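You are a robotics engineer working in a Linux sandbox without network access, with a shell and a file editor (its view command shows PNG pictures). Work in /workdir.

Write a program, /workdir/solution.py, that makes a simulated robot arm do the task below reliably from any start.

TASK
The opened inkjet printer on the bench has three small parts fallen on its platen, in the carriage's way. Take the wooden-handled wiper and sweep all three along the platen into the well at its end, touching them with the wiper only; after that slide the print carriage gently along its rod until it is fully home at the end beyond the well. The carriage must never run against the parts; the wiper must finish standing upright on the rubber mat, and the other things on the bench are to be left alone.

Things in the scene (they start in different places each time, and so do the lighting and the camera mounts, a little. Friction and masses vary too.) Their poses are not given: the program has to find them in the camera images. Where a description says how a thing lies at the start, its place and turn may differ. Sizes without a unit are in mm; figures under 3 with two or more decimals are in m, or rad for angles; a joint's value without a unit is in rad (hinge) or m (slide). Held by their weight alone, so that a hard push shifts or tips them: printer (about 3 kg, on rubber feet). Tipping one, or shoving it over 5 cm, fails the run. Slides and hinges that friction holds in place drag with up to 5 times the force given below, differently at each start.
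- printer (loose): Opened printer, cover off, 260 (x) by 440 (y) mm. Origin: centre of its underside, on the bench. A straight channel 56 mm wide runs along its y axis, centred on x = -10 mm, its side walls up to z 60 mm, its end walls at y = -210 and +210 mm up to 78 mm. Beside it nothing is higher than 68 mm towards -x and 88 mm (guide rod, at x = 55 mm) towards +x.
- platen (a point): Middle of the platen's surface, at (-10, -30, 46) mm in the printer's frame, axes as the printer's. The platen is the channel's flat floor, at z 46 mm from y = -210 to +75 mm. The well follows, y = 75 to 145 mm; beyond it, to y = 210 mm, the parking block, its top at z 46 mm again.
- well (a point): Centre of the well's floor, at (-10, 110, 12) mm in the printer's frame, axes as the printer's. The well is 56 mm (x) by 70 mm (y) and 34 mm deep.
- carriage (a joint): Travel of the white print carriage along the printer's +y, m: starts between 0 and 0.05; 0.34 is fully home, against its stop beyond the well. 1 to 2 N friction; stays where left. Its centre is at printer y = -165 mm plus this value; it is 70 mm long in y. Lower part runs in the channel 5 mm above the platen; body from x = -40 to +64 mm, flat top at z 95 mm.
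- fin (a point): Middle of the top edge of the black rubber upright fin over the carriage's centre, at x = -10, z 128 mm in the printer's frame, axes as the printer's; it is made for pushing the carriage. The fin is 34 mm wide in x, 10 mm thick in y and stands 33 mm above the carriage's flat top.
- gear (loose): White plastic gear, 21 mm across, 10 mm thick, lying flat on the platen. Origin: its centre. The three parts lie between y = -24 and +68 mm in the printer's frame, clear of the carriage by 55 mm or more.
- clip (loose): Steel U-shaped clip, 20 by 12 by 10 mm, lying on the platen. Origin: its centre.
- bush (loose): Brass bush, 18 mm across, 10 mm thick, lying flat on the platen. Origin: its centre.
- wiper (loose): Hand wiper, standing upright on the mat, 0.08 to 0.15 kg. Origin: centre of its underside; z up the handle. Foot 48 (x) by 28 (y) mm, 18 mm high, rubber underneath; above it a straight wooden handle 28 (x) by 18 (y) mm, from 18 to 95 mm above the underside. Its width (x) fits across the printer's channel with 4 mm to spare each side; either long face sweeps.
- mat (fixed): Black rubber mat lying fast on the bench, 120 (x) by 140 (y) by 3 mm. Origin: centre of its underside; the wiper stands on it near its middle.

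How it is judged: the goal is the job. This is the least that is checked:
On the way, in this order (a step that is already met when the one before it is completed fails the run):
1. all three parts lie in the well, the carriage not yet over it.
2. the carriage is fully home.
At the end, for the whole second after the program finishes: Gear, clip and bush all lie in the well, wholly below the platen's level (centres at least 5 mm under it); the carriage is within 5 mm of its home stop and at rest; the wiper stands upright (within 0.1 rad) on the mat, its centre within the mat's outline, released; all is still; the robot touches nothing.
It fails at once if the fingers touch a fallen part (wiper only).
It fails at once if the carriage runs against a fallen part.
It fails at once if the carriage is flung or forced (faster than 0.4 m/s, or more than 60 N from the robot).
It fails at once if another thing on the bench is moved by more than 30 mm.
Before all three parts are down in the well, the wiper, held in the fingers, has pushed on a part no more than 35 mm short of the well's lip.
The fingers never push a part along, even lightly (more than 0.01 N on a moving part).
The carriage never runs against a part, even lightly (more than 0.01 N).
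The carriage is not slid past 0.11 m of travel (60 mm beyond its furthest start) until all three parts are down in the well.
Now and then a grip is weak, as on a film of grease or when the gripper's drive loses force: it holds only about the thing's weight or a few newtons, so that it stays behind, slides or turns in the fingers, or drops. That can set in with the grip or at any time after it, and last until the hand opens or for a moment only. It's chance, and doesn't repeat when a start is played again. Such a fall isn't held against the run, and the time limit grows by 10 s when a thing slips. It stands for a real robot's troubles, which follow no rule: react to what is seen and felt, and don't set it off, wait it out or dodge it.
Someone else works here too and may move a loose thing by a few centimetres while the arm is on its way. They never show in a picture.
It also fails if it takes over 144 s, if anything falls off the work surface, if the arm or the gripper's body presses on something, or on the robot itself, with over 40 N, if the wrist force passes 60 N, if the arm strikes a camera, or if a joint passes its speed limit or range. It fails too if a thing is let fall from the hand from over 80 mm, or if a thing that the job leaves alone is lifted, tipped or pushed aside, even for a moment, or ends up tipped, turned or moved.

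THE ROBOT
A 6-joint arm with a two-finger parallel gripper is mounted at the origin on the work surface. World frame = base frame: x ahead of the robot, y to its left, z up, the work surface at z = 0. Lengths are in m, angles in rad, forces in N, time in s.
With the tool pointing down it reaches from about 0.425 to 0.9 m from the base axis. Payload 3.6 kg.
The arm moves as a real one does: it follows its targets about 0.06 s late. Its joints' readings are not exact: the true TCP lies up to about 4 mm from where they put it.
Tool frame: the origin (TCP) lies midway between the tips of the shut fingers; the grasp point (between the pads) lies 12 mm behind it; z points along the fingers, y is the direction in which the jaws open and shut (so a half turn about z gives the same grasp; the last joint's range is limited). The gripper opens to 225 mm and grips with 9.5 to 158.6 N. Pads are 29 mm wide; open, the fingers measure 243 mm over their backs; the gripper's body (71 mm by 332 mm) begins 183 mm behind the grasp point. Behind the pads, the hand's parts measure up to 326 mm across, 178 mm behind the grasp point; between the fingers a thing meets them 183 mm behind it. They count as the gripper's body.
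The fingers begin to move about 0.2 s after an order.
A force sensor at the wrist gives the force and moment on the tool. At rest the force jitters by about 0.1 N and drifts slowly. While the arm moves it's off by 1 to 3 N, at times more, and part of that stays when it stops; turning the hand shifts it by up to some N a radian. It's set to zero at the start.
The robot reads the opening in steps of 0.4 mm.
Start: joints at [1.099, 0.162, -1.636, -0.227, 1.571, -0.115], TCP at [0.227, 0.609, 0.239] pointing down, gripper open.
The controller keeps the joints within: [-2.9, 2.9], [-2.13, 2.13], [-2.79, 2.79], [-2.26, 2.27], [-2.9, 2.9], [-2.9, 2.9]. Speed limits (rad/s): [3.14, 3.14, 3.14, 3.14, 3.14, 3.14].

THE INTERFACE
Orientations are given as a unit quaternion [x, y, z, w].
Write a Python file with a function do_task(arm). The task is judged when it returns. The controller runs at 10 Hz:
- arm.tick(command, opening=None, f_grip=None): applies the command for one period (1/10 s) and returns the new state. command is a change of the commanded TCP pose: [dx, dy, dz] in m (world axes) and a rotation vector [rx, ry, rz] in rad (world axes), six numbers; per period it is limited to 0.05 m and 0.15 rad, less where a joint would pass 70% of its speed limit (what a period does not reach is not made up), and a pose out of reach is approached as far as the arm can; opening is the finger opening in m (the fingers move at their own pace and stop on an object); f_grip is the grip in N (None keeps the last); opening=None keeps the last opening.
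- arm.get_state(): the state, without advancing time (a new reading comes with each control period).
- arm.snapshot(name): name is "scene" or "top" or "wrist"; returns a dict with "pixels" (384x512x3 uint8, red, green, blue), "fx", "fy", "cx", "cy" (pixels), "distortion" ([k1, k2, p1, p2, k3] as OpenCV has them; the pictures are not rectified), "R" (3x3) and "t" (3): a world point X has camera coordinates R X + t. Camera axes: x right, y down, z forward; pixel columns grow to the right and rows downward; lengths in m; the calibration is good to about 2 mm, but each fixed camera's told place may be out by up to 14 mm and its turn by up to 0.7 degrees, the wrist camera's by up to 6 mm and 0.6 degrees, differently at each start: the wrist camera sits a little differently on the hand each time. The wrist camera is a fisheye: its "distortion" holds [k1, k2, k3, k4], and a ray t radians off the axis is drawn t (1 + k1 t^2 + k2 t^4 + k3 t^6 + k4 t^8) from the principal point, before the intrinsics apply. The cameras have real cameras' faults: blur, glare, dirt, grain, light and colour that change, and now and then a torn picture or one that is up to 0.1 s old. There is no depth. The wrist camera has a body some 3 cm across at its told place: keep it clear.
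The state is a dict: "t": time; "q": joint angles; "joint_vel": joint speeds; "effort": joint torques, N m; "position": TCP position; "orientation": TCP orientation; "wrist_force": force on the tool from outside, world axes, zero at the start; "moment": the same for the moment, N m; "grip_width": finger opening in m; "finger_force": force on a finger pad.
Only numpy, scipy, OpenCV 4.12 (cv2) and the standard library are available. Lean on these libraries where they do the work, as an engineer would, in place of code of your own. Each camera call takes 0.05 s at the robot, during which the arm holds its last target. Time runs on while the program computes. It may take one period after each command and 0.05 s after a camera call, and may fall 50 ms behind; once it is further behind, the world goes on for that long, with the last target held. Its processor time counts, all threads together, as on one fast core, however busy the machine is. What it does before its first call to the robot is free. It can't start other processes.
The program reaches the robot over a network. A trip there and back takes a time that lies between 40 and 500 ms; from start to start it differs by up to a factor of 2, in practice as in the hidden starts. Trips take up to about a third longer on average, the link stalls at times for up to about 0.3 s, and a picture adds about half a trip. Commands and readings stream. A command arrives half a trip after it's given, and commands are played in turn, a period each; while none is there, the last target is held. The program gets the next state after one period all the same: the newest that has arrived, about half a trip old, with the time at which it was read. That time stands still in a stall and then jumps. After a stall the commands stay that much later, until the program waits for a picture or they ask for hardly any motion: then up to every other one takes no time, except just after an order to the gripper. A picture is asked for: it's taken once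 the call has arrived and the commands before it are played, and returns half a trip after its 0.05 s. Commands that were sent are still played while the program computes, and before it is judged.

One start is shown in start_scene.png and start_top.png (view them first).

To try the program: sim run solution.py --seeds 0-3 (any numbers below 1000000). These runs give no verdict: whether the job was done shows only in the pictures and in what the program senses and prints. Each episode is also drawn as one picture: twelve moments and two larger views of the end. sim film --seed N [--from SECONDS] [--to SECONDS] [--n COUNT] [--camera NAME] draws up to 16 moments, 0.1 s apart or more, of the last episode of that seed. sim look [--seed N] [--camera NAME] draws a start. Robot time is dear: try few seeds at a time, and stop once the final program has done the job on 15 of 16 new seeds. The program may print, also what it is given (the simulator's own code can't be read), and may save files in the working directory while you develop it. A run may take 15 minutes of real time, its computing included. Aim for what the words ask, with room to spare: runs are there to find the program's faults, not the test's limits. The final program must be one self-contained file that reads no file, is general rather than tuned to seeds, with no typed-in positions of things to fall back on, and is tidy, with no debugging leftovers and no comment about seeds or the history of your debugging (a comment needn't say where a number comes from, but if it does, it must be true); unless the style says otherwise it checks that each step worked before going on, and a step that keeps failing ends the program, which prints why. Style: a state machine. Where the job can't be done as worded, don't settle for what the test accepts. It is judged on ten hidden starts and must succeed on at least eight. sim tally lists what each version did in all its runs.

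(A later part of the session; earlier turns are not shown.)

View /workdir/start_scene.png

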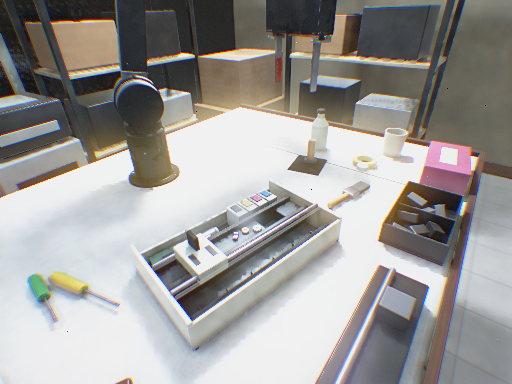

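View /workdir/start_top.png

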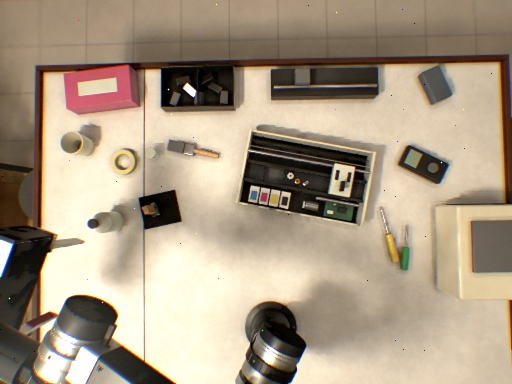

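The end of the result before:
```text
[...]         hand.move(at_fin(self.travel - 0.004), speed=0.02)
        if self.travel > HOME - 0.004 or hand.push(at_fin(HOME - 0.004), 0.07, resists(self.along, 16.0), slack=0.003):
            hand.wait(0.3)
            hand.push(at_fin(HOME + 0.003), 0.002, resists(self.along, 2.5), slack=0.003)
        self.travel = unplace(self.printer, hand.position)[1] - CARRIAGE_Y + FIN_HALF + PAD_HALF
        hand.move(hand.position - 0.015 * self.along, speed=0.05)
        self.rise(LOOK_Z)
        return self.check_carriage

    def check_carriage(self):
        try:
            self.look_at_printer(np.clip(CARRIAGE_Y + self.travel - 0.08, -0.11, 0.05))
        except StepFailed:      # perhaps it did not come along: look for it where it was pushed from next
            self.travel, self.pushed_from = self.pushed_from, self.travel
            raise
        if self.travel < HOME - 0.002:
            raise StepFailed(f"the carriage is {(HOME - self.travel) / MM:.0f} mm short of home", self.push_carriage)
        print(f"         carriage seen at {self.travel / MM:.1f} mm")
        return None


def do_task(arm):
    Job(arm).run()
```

```bash
cd /workdir; awk 'length>120' solution.py; grep -n -i "seed\|debug\|open(" solution.py; cp solution.py v4.py; sim run solution.py --seeds 305-308 > r3.txt; grep -v " s  [a-z_]*$\|printed:" r3.txt
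```

```text
seed 305: ran (89.62 s, 2.02 s of it while the program computed)
  peaks (forces smoothed over 0.04 s; joint_speed as a share of its limit): {'wrist_N': 13.33, 'joint_speed': 0.44}
             carriage seen at 339.8 mm
    Done: the platen is swept clear, the carriage is home and the wiper stands on the mat.
seed 306: ran (78.93 s, 1.83 s of it while the program computed)
  peaks (forces smoothed over 0.04 s; joint_speed as a share of its limit): {'wrist_N': 14.52, 'joint_speed': 0.45}
             carriage seen at 339.6 mm
    Done: the platen is swept clear, the carriage is home and the wiper stands on the mat.
seed 307: ran (85.53 s, 1.82 s of it while the program computed)
  peaks (forces smoothed over 0.04 s; joint_speed as a share of its limit): {'wrist_N': 11.45, 'joint_speed': 0.44}
             carriage seen at 340.5 mm
    Done: the platen is swept clear, the carriage is home and the wiper stands on the mat.
seed 308: ran (77.73 s, 1.82 s of it while the program computed)
  peaks (forces smoothed over 0.04 s; joint_speed as a share of its limit): {'wrist_N': 13.16, 'joint_speed': 0.45}
             carriage seen at 339.8 mm
    Done: the platen is swept clear, the carriage is home and the wiper stands on the mat.
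seed 305 drawn, picture: /workdir/pics/film_69_305.png
seed 306 drawn, picture: /workdir/pics/film_69_306.png
seed 307 drawn, picture: /workdir/pics/film_69_307.png
seed 308 drawn, picture: /workdir/pics/film_69_308.png
4 run
```

```bash
cd /workdir; sim run solution.py --seeds 400-415 > r4.txt; grep -v " s  [a-z_]*$\|printed:" r4.txt
```

```text
seed 400: ran (111.32 s, 2.75 s of it while the program computed)
  peaks (forces smoothed over 0.04 s; joint_speed as a share of its limit): {'wrist_N': 37.22, 'joint_speed': 0.44}
             the wiper hangs lower than it was taken
             the fingers do not press as hard as ordered
             carriage seen at 339.4 mm
    Done: the platen is swept clear, the carriage is home and the wiper stands on the mat.
seed 401: ran (88.83 s, 1.91 s of it while the program computed)
  peaks (forces smoothed over 0.04 s; joint_speed as a share of its limit): {'wrist_N': 9.9, 'joint_speed': 0.44}
             carriage seen at 340.5 mm
    Done: the platen is swept clear, the carriage is home and the wiper stands on the mat.
seed 402: ran (96.67 s, 2.33 s of it while the program computed)
  peaks (forces smoothed over 0.04 s; joint_speed as a share of its limit): {'wrist_N': 13.75, 'joint_speed': 0.49}
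             the fingers do not press as hard as ordered
             carriage seen at 339.7 mm
    Done: the platen is swept clear, the carriage is home and the wiper stands on the mat.
seed 403: ran (81.51 s, 1.91 s of it while the program computed)
  peaks (forces smoothed over 0.04 s; joint_speed as a share of its limit): {'wrist_N': 11.3, 'joint_speed': 0.44}
             carriage seen at 339.7 mm
    Done: the platen is swept clear, the carriage is home and the wiper stands on the mat.
seed 404: ran (81.44 s, 1.65 s of it while the program computed)
  peaks (forces smoothed over 0.04 s; joint_speed as a share of its limit): {'wrist_N': 9.04, 'joint_speed': 0.44}
             carriage seen at 340.0 mm
    Done: the platen is swept clear, the carriage is home and the wiper stands on the mat.
seed 405: ran (91.22 s, 1.79 s of it while the program computed)
  peaks (forces smoothed over 0.04 s; joint_speed as a share of its limit): {'wrist_N': 11.97, 'joint_speed': 0.44}
             carriage seen at 340.1 mm
    Done: the platen is swept clear, the carriage is home and the wiper stands on the mat.
seed 406: ran (91.33 s, 1.57 s of it while the program computed)
  peaks (forces smoothed over 0.04 s; joint_speed as a share of its limit): {'wrist_N': 11.4, 'joint_speed': 0.44}
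             carriage seen at 340.0 mm
    Done: the platen is swept clear, the carriage is home and the wiper stands on the mat.
seed 407: ran (83.21 s, 1.48 s of it while the program computed)
  peaks (forces smoothed over 0.04 s; joint_speed as a share of its limit): {'wrist_N': 9.98, 'joint_speed': 0.44}
             carriage seen at 339.5 mm
    Done: the platen is swept clear, the carriage is home and the wiper stands on the mat.
seed 408: ran (82.98 s, 1.23 s of it while the program computed)
  peaks (forces smoothed over 0.04 s; joint_speed as a share of its limit): {'wrist_N': 13.86, 'joint_speed': 0.44}
             carriage seen at 339.7 mm
    Done: the platen is swept clear, the carriage is home and the wiper stands on the mat.
seed 409: ran (87.45 s, 1.68 s of it while the program computed)
  peaks (forces smoothed over 0.04 s; joint_speed as a share of its limit): {'wrist_N': 11.16, 'joint_speed': 0.44}
             carriage seen at 339.6 mm
    Done: the platen is swept clear, the carriage is home and the wiper stands on the mat.
seed 410: ran (80.52 s, 1.57 s of it while the program computed)
  peaks (forces smoothed over 0.04 s; joint_speed as a share of its limit): {'wrist_N': 12.23, 'joint_speed': 0.44}
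             carriage seen at 340.1 mm
    Done: the platen is swept clear, the carriage is home and the wiper stands on the mat.
seed 411: ran (79.98 s, 1.18 s of it while the program computed)
  peaks (forces smoothed over 0.04 s; joint_speed as a share of its limit): {'wrist_N': 10.36, 'joint_speed': 0.44}
             carriage seen at 339.9 mm
    Done: the platen is swept clear, the carriage is home and the wiper stands on the mat.
seed 412: ran (82.13 s, 1.31 s of it while the program computed)
  peaks (forces smoothed over 0.04 s; joint_speed as a share of its limit): {'wrist_N': 16.65, 'joint_speed': 0.44}
             carriage seen at 340.2 mm
    Done: the platen is swept clear, the carriage is home and the wiper stands on the mat.
seed 413: ran (77.09 s, 1.26 s of it while the program computed)
  peaks (forces smoothed over 0.04 s; joint_speed as a share of its limit): {'wrist_N': 13.37, 'joint_speed': 0.44}
             carriage seen at 339.9 mm
    Done: the platen is swept clear, the carriage is home and the wiper stands on the mat.
seed 414: ran (88.64 s, 1.1 s of it while the program computed)
  peaks (forces smoothed over 0.04 s; joint_speed as a share of its limit): {'wrist_N': 10.25, 'joint_speed': 0.44}
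             carriage seen at 340.0 mm
    Done: the platen is swept clear, the carriage is home and the wiper stands on the mat.
seed 415: ran (81.49 s, 1.71 s of it while the program computed)
  peaks (forces smoothed over 0.04 s; joint_speed as a share of its limit): {'wrist_N': 10.76, 'joint_speed': 0.44}
             carriage seen at 339.7 mm
    Done: the platen is swept clear, the carriage is home and the wiper stands on the mat.
seed 400 drawn, picture: /workdir/pics/film_85_400.png
seed 401 drawn, picture: /workdir/pics/film_85_401.png
seed 402 drawn, picture: /workdir/pics/film_85_402.png
seed 403 drawn, picture: /workdir/pics/film_85_403.png
seed 404 drawn, picture: /workdir/pics/film_85_404.png
seed 405 drawn, picture: /workdir/pics/film_85_405.png
seed 406 drawn, picture: /workdir/pics/film_85_406.png
seed 407 drawn, picture: /workdir/pics/film_85_407.png
seed 408 drawn, picture: /workdir/pics/film_85_408.png
seed 409 drawn, picture: /workdir/pics/film_85_409.png
seed 410 drawn, picture: /workdir/pics/film_85_410.png
seed 411 drawn, picture: /workdir/pics/film_85_411.png
seed 412 drawn, picture: /workdir/pics/film_85_412.png
seed 413 drawn, picture: /workdir/pics/film_85_413.png
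seed 414 drawn, picture: /workdir/pics/film_85_414.png
seed 415 drawn, picture: /workdir/pics/film_85_415.png
16 run
```

```bash
cd /workdir; cat > mont.py <<'E'
import cv2,numpy as np
for name,sl in (('w',(slice(675,1000),slice(100,500))),('t',(slice(675,1125),slice(600,1200)))):
  for h in (0,1):
    T=[]
    for s in range(400+8*h,408+8*h):
        im=cv2.imread(f'pics/film_85_{s}.png')[sl]
        if name=='w': im=cv2.resize(im[60:290,90:310],None,fx=2,fy=2,interpolation=cv2.INTER_CUBIC)
        else: im=im[20:330,100:550].copy()
        cv2.putText(im,str(s),(5,22),0,0.7,(0,255,255),2);T.append(im)
    cv2.imwrite(f'mont_{name}{h}.png',np.vstack([np.hstack(T[:4]),np.hstack(T[4:])]))
E
python3 mont.py; sed -n 1,36p r4.txt
```

View /workdir/mont_w0.png

View /workdir/pics/film_85_400.png

```text
seed 400: ran (111.32 s, 2.75 s of it while the program computed)
  peaks (forces smoothed over 0.04 s; joint_speed as a share of its limit): {'wrist_N': 37.22, 'joint_speed': 0.44}
  printed:
      0.0 s  survey_bench
      0.0 s  calibrate_camera
     17.8 s  inspect_printer
     21.0 s  find_wiper
     27.0 s  grip_wiper
     31.9 s  lift_wiper
     34.1 s  carry_to_printer
     37.8 s  lower_wiper
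             the wiper hangs lower than it was taken
     42.2 s  stand_wiper
     43.4 s  find_wiper
     47.6 s  grip_wiper
             the fingers do not press as hard as ordered
     53.2 s  find_wiper
     57.4 s  grip_wiper
     62.2 s  lift_wiper
     64.1 s  carry_to_printer
     65.4 s  lower_wiper
     69.7 s  sweep
     73.5 s  sweep
     76.1 s  sweep
     79.7 s  lift_wiper
     81.5 s  carry_to_mat
     84.8 s  stand_wiper
     88.8 s  check_wiper
     91.0 s  check_platen
     95.2 s  push_carriage
    107.9 s  check_carriage
             carriage seen at 339.4 mm
    Done: the platen is swept clear, the carriage is home and the wiper stands on the mat.
seed 401: ran (88.83 s, 1.91 s of it while the program computed)
  peaks (forces smoothed over 0.04 s; joint_speed as a share of its limit): {'wrist_N': 9.9, 'joint_speed': 0.44}
  printed:
```

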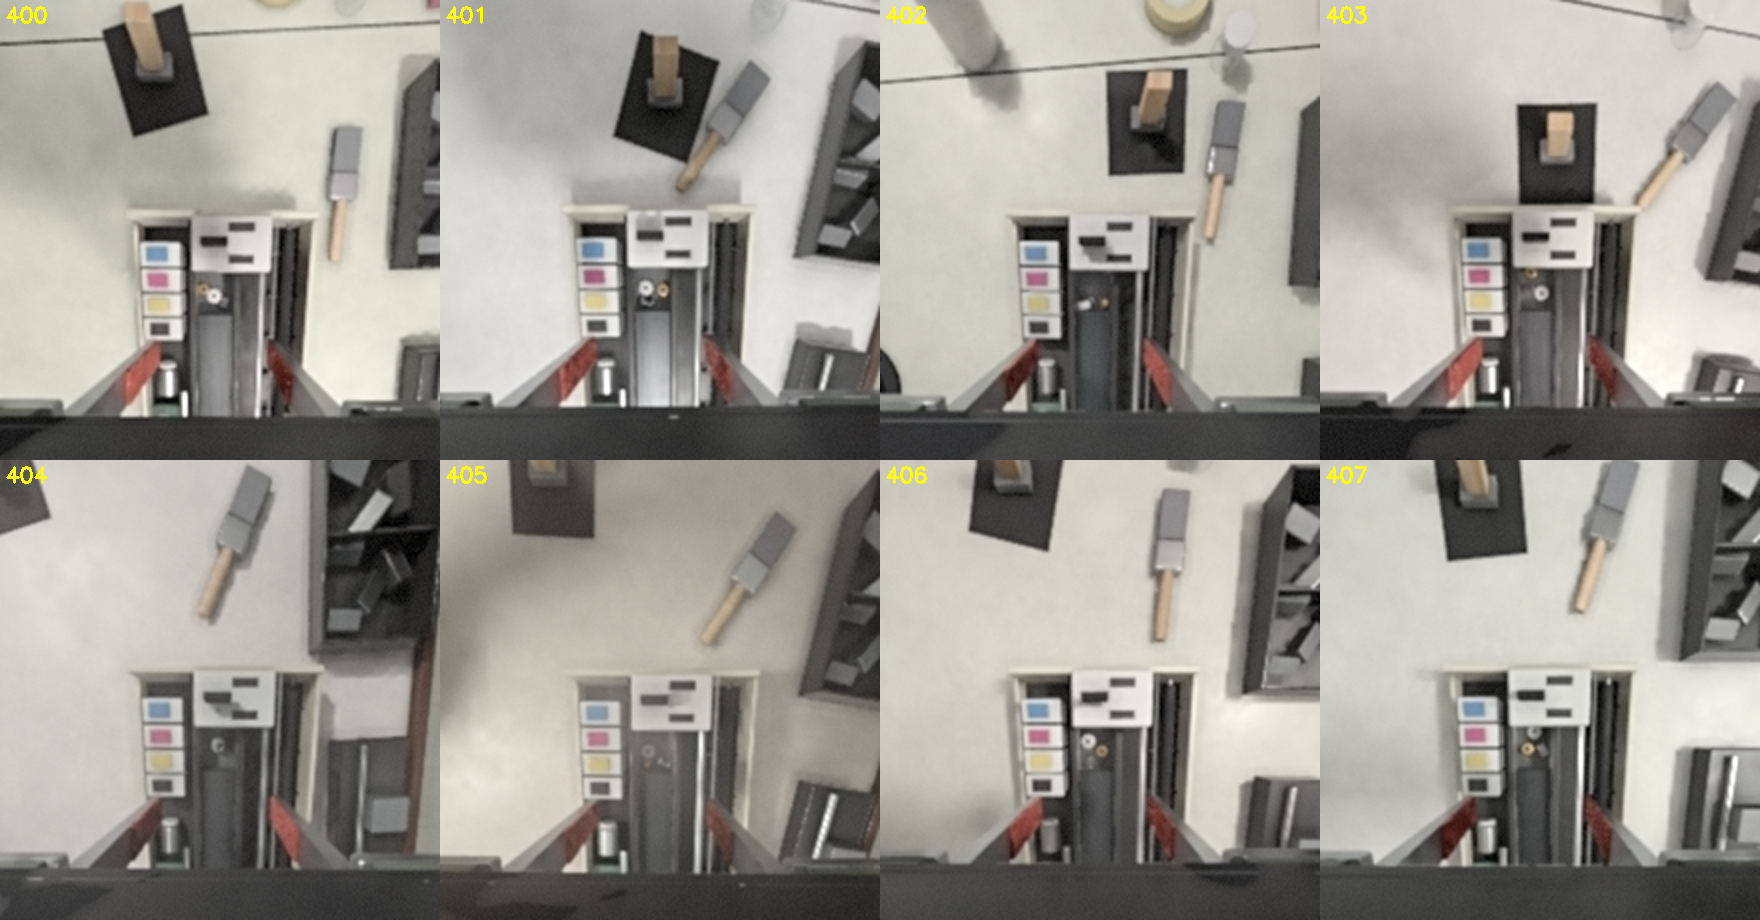

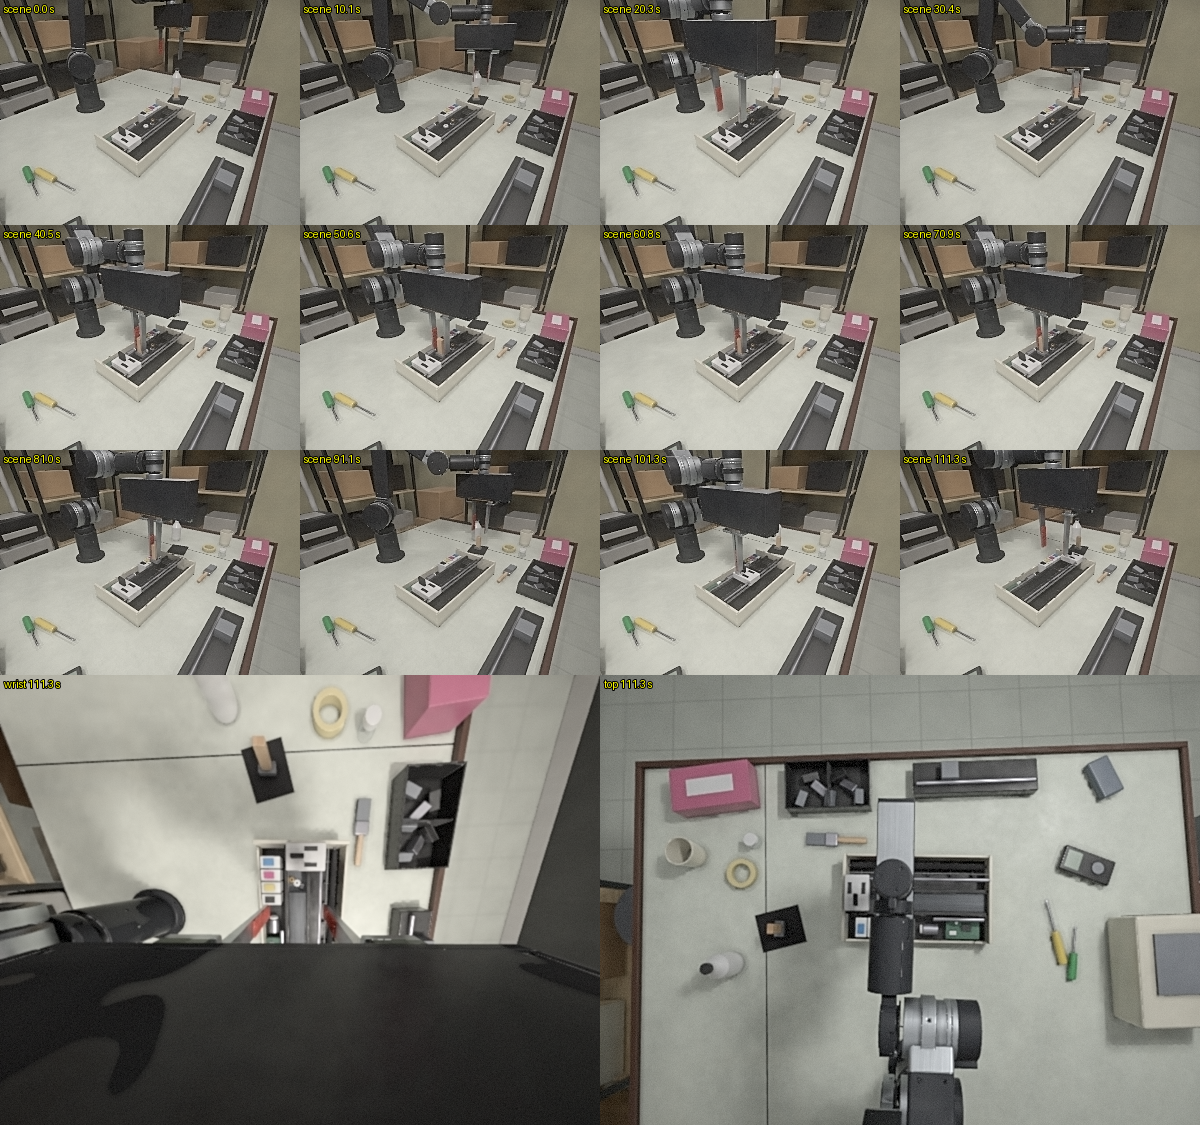

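View /workdir/mont_w1.png

```bash
cd /workdir; sim film --seed 404 --from 46 --to 64 --n 8 --camera wrist; python3 - <<'E'
import cv2,numpy as np
T=[]
for s in range(400,416):
    im=cv2.imread(f'pics/film_85_{s}.png')[675:1125,600:1200]
    im=cv2.resize(im[30:330,20:560],None,fx=.85,fy=.85,interpolation=cv2.INTER_AREA)
    cv2.putText(im,str(s),(5,22),0,0.7,(0,255,255),2);T.append(im)
cv2.imwrite('mont_t.png',np.vstack([np.hstack(T[i:i+4]) for i in (0,4,8,12)]))
E
```

View /workdir/mont_t.png

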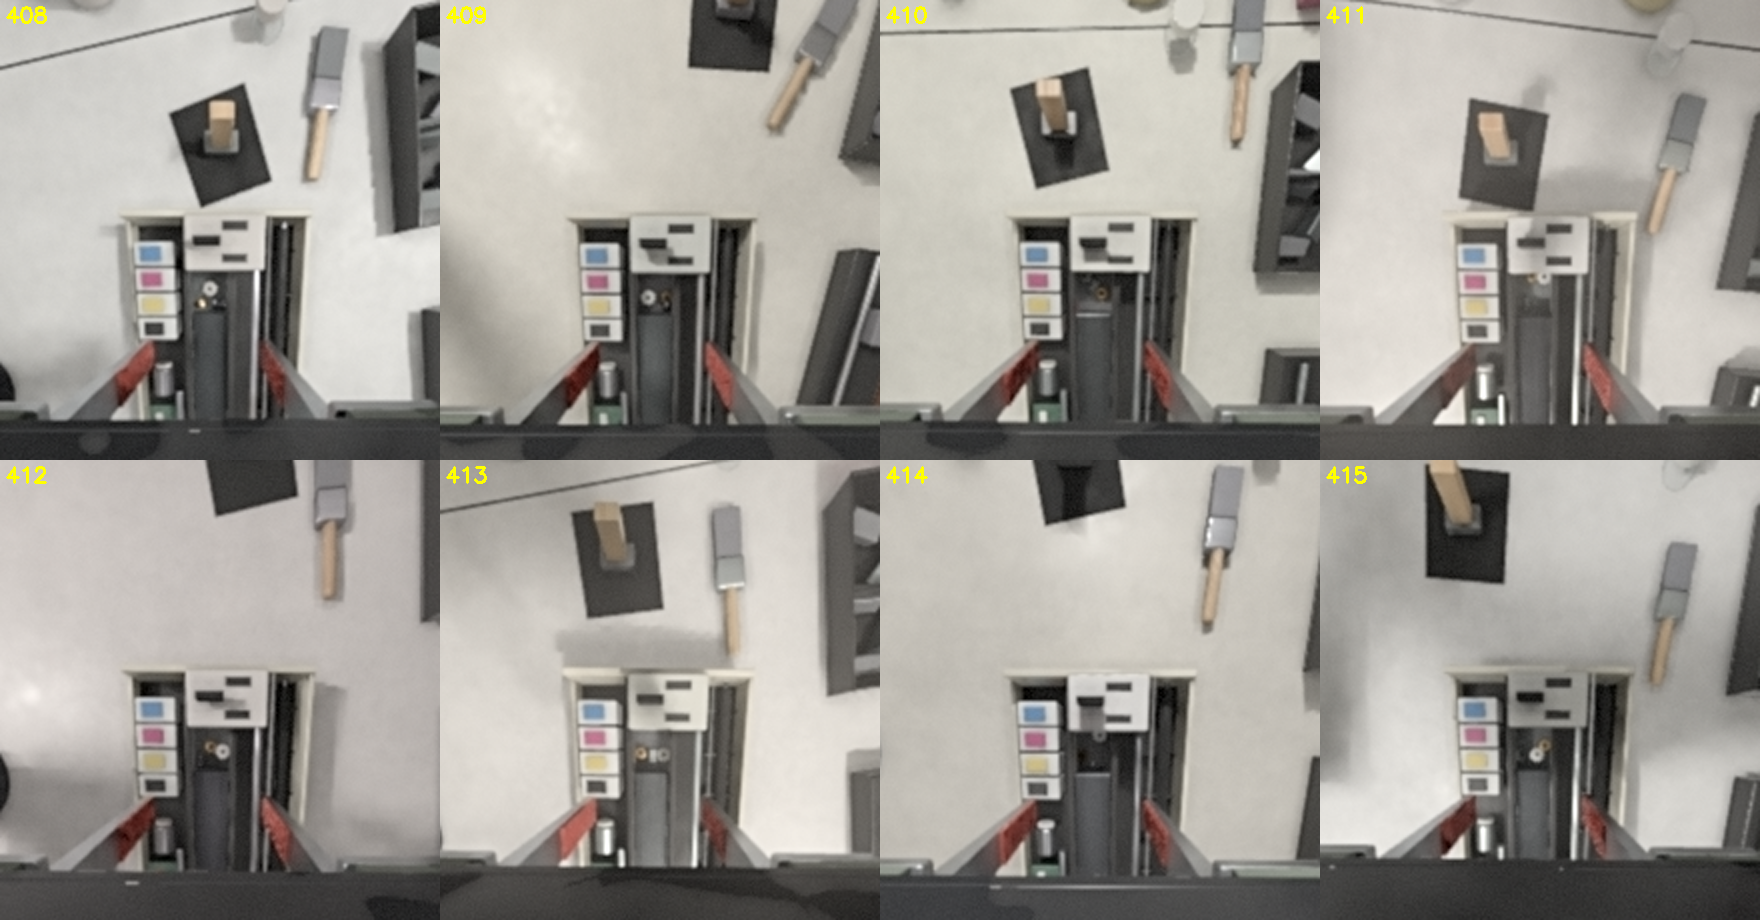

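```text
picture: /workdir/pics/part_3_404.png
```

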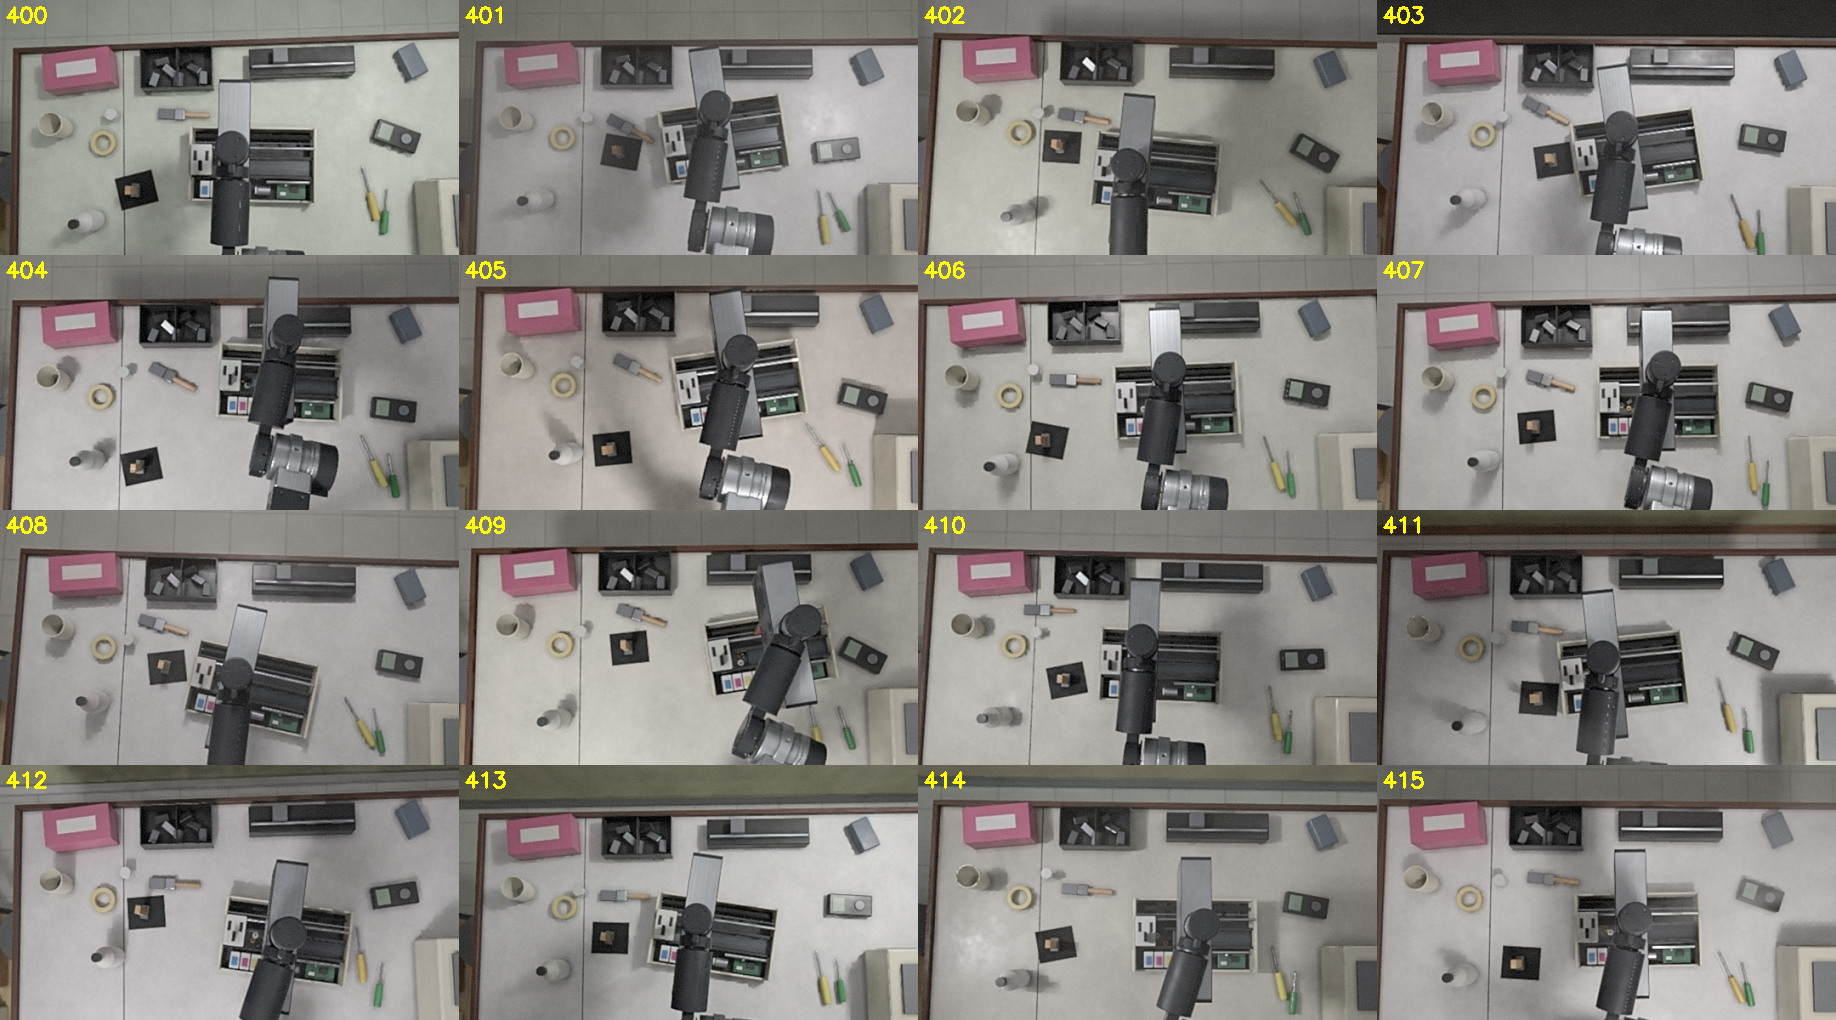

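```bash
cd /workdir; for s in 404 410 414 412 415; do awk "/^seed $s: ran/{f=1;next} /^seed /{f=0} f" r4.txt | grep "lift_wiper\|carry_to_mat\|push_carr\|check_carr" | tr -s ' \n' ' '; echo " <- $s"; done
```

View /workdir/pics/part_3_404.png

```text
 31.0 s lift_wiper 49.1 s lift_wiper 50.8 s carry_to_mat 65.2 s push_carriage 78.2 s check_carriage  <- 404
 31.6 s lift_wiper 49.2 s lift_wiper 51.0 s carry_to_mat 64.2 s push_carriage 77.2 s check_carriage  <- 410
 34.1 s lift_wiper 54.1 s lift_wiper 56.1 s carry_to_mat 71.2 s push_carriage 85.1 s check_carriage  <- 414
 31.7 s lift_wiper 49.6 s lift_wiper 51.4 s carry_to_mat 65.4 s push_carriage 78.5 s check_carriage  <- 412
 31.6 s lift_wiper 49.5 s lift_wiper 51.2 s carry_to_mat 65.3 s push_carriage 78.1 s check_carriage  <- 415
```

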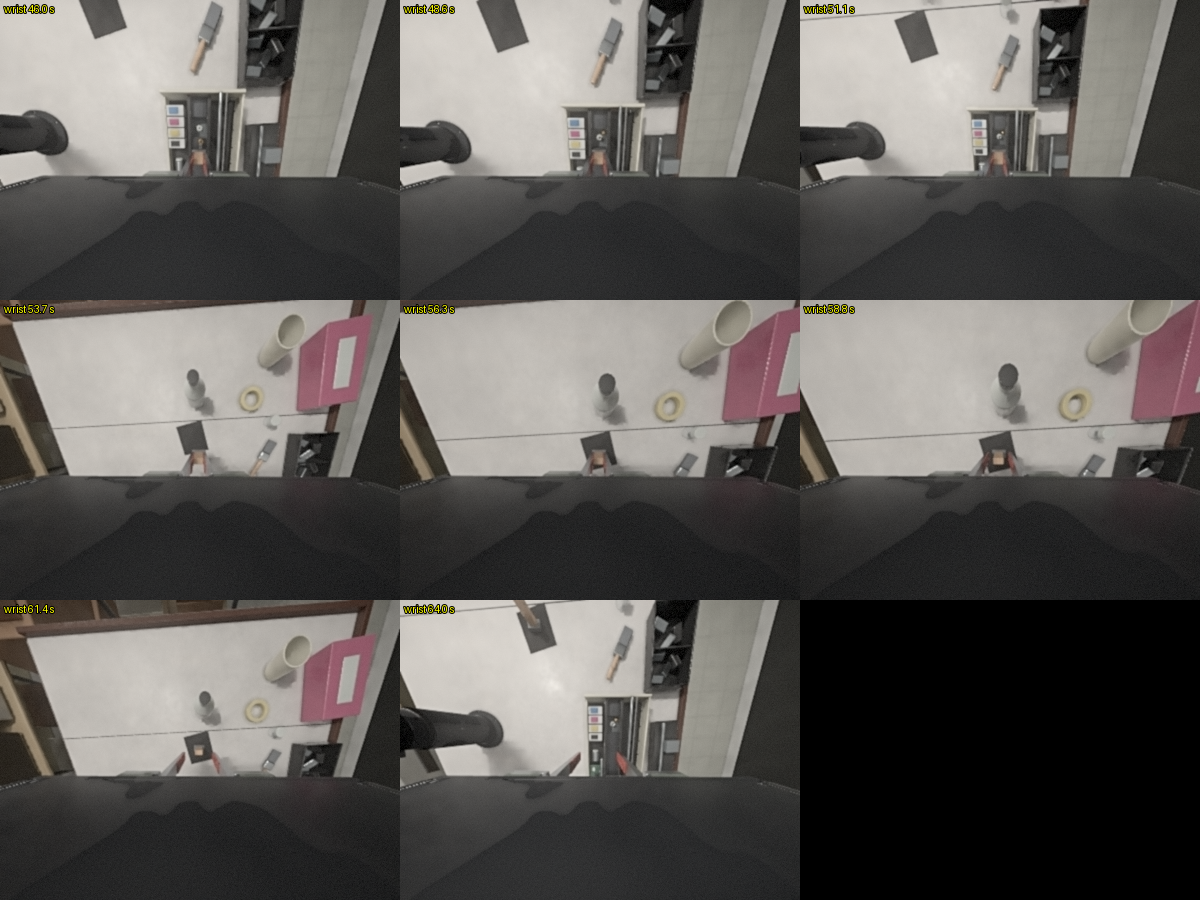

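```bash
cd /workdir; for p in "404 47.5 49.4" "410 47.5 49.5" "414 52.4 54.4" "412 47.9 49.9" "415 47.8 49.8"; do set -- $p; sim film --seed $1 --from $2 --to $3 --n 2 --camera wrist; done; sim film --seed 400 --from 37.5 --to 44 --n 12 --camera wrist; python3 -c "
import cv2,glob
for f in sorted(glob.glob('pics/part_*_4??.png')): print(f,cv2.imread(f).shape)"
```

```text
picture: /workdir/pics/part_4_404.png
picture: /workdir/pics/part_5_410.png
picture: /workdir/pics/part_6_414.png
picture: /workdir/pics/part_7_412.png
picture: /workdir/pics/part_8_415.png
picture: /workdir/pics/part_9_400.png
pics/part_3_404.png (900, 1200, 3)
pics/part_4_404.png (450, 1200, 3)
pics/part_5_410.png (450, 1200, 3)
pics/part_6_414.png (450, 1200, 3)
pics/part_7_412.png (450, 1200, 3)
pics/part_8_415.png (450, 1200, 3)
pics/part_9_400.png (675, 1200, 3)
```

```bash
cd /workdir; python3 - <<'E'
import cv2,numpy as np
C=[]
for n,s in ((4,404),(5,410),(6,414),(7,412),(8,415)):
    im=cv2.imread(f'pics/part_{n}_{s}.png');T=[]
    for x in (0,600):
        c=cv2.resize(im[150:250,x+265:x+335],None,fx=5,fy=5,interpolation=cv2.INTER_CUBIC)
        c=(255*(c/255.)**0.65).astype('uint8');cv2.putText(c,str(s),(5,22),0,0.7,(0,255,255),2);T.append(c)
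    C.append(np.vstack(T))
cv2.imwrite('m.png',np.hstack(C))
E
```

View /workdir/m.png

View /workdir/pics/part_9_400.png

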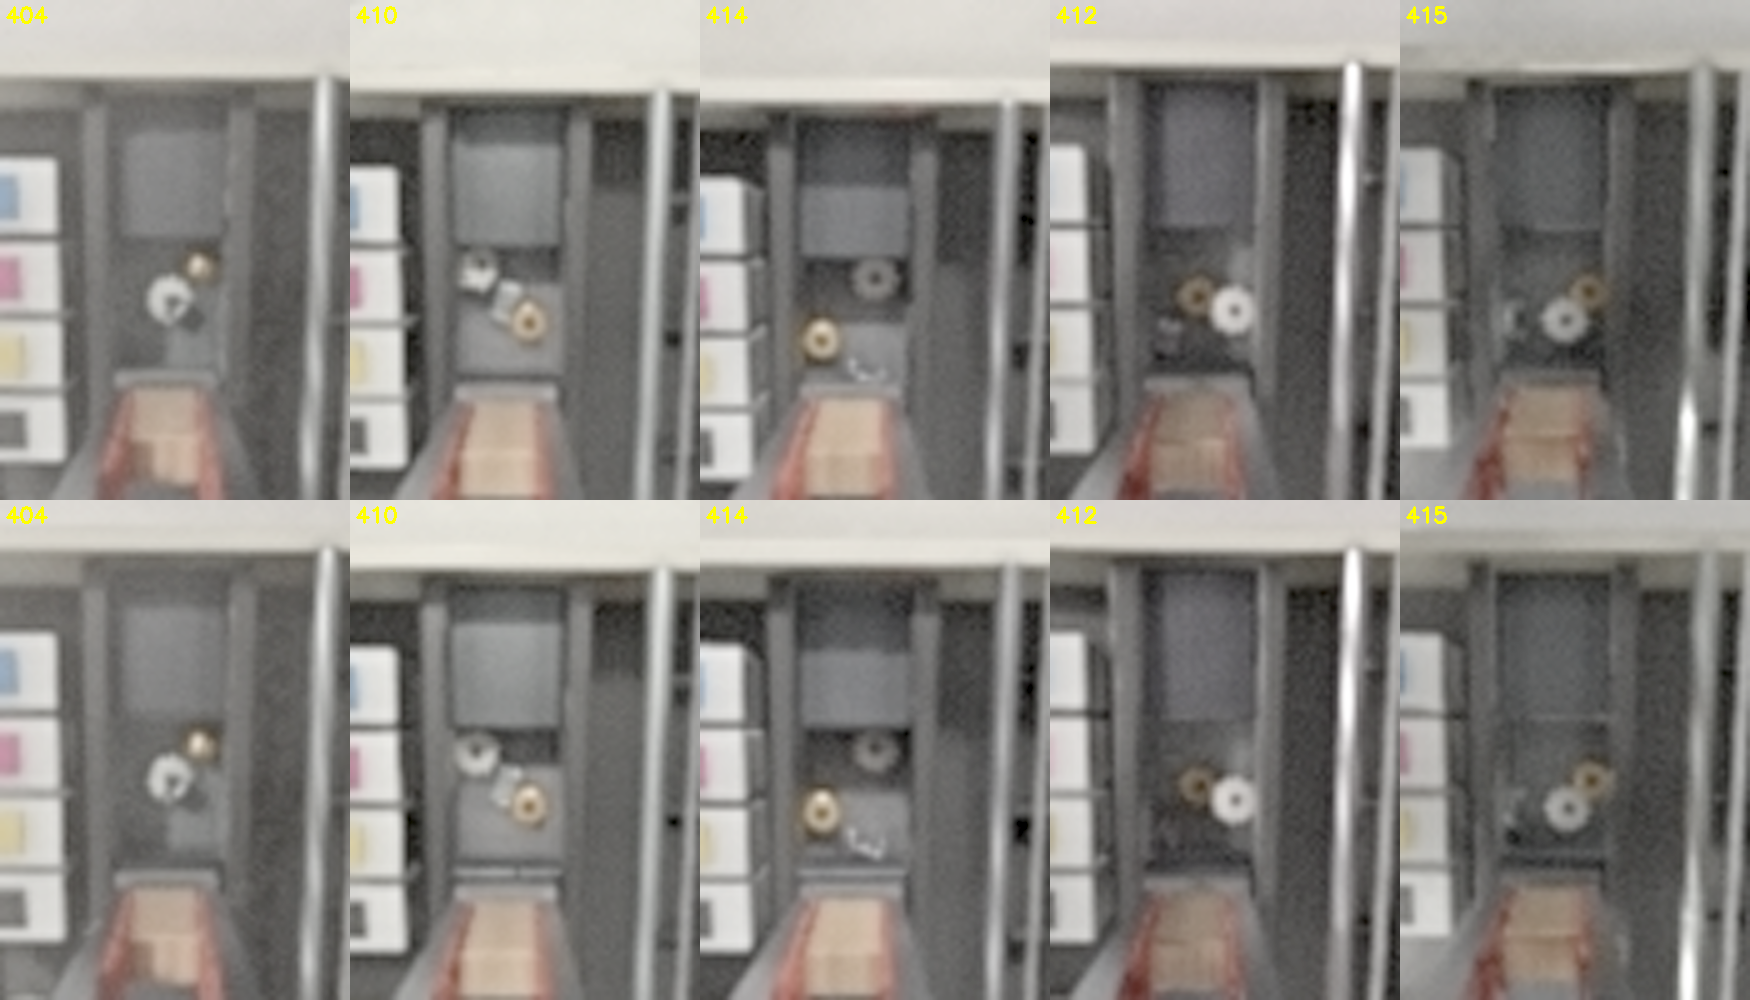

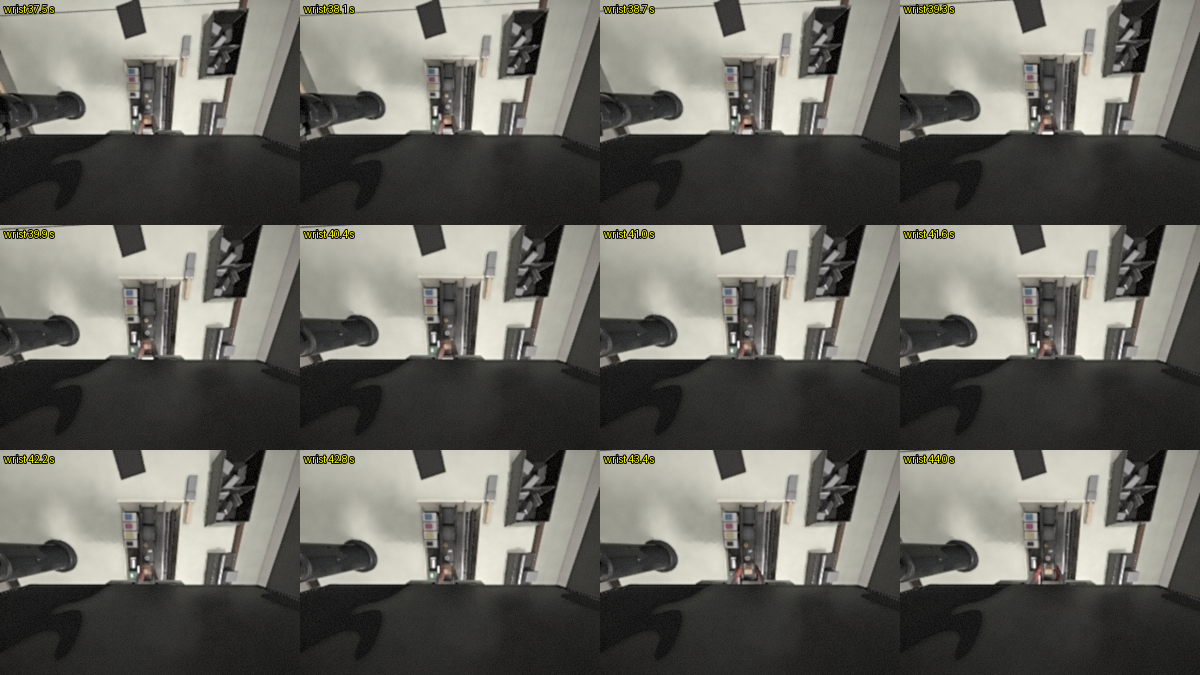

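```bash
cd /workdir; cmp solution.py v4.py && echo unchanged; sim tally | tail -25
```

```text
unchanged
versions 1-17: 26 runs
version 18, dev.py: 1 runs, on seeds 14; peak wrist force 7 N, highest fall 79 mm, largest shift of a thing to be left alone 0 mm
version 19, dev.py: 1 runs, on seeds 15; peak wrist force 64 N, highest fall 69 mm, largest shift of a thing to be left alone 423 mm
version 20, dev.py: 1 runs, on seeds 15; peak wrist force 12 N, highest fall 79 mm, largest shift of a thing to be left alone 0 mm
version 21, dev.py: 1 runs, on seeds 16; peak wrist force 8 N, highest fall 55 mm, largest shift of a thing to be left alone 0 mm
version 22, dev.py: 1 runs, on seeds 16; peak wrist force 33 N, highest fall 66 mm, largest shift of a thing to be left alone 0 mm
version 23, dev.py: 1 runs, on seeds 17; peak wrist force 34 N, highest fall 66 mm, largest shift of a thing to be left alone 0 mm
version 24, solution.py: 8 runs, on seeds 100-107; peak wrist force 15 N, highest fall 20 mm, largest shift of a thing to be left alone 0 mm
version 25, dev.py: 1 runs, on seeds 102; peak wrist force 8 N, highest fall 0 mm, largest shift of a thing to be left alone 0 mm
version 26, dev.py: 4 runs, on seeds 102,207,212,221; peak wrist force 13 N, highest fall 18 mm, largest shift of a thing to be left alone 0 mm
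version 27, solution.py: 16 runs, on seeds 300-315; peak wrist force 18 N, highest fall 20 mm, largest shift of a thing to be left alone 0 mm
version 28, dev.py: 4 runs, on seeds 305-308; peak wrist force 12 N, highest fall 16 mm, largest shift of a thing to be left alone 0 mm
version 29, solution.py as it stands: 20 runs, on seeds 305-308,400-415; peak wrist force 37 N, highest fall 20 mm, largest shift of a thing to be left alone 0 mm
```

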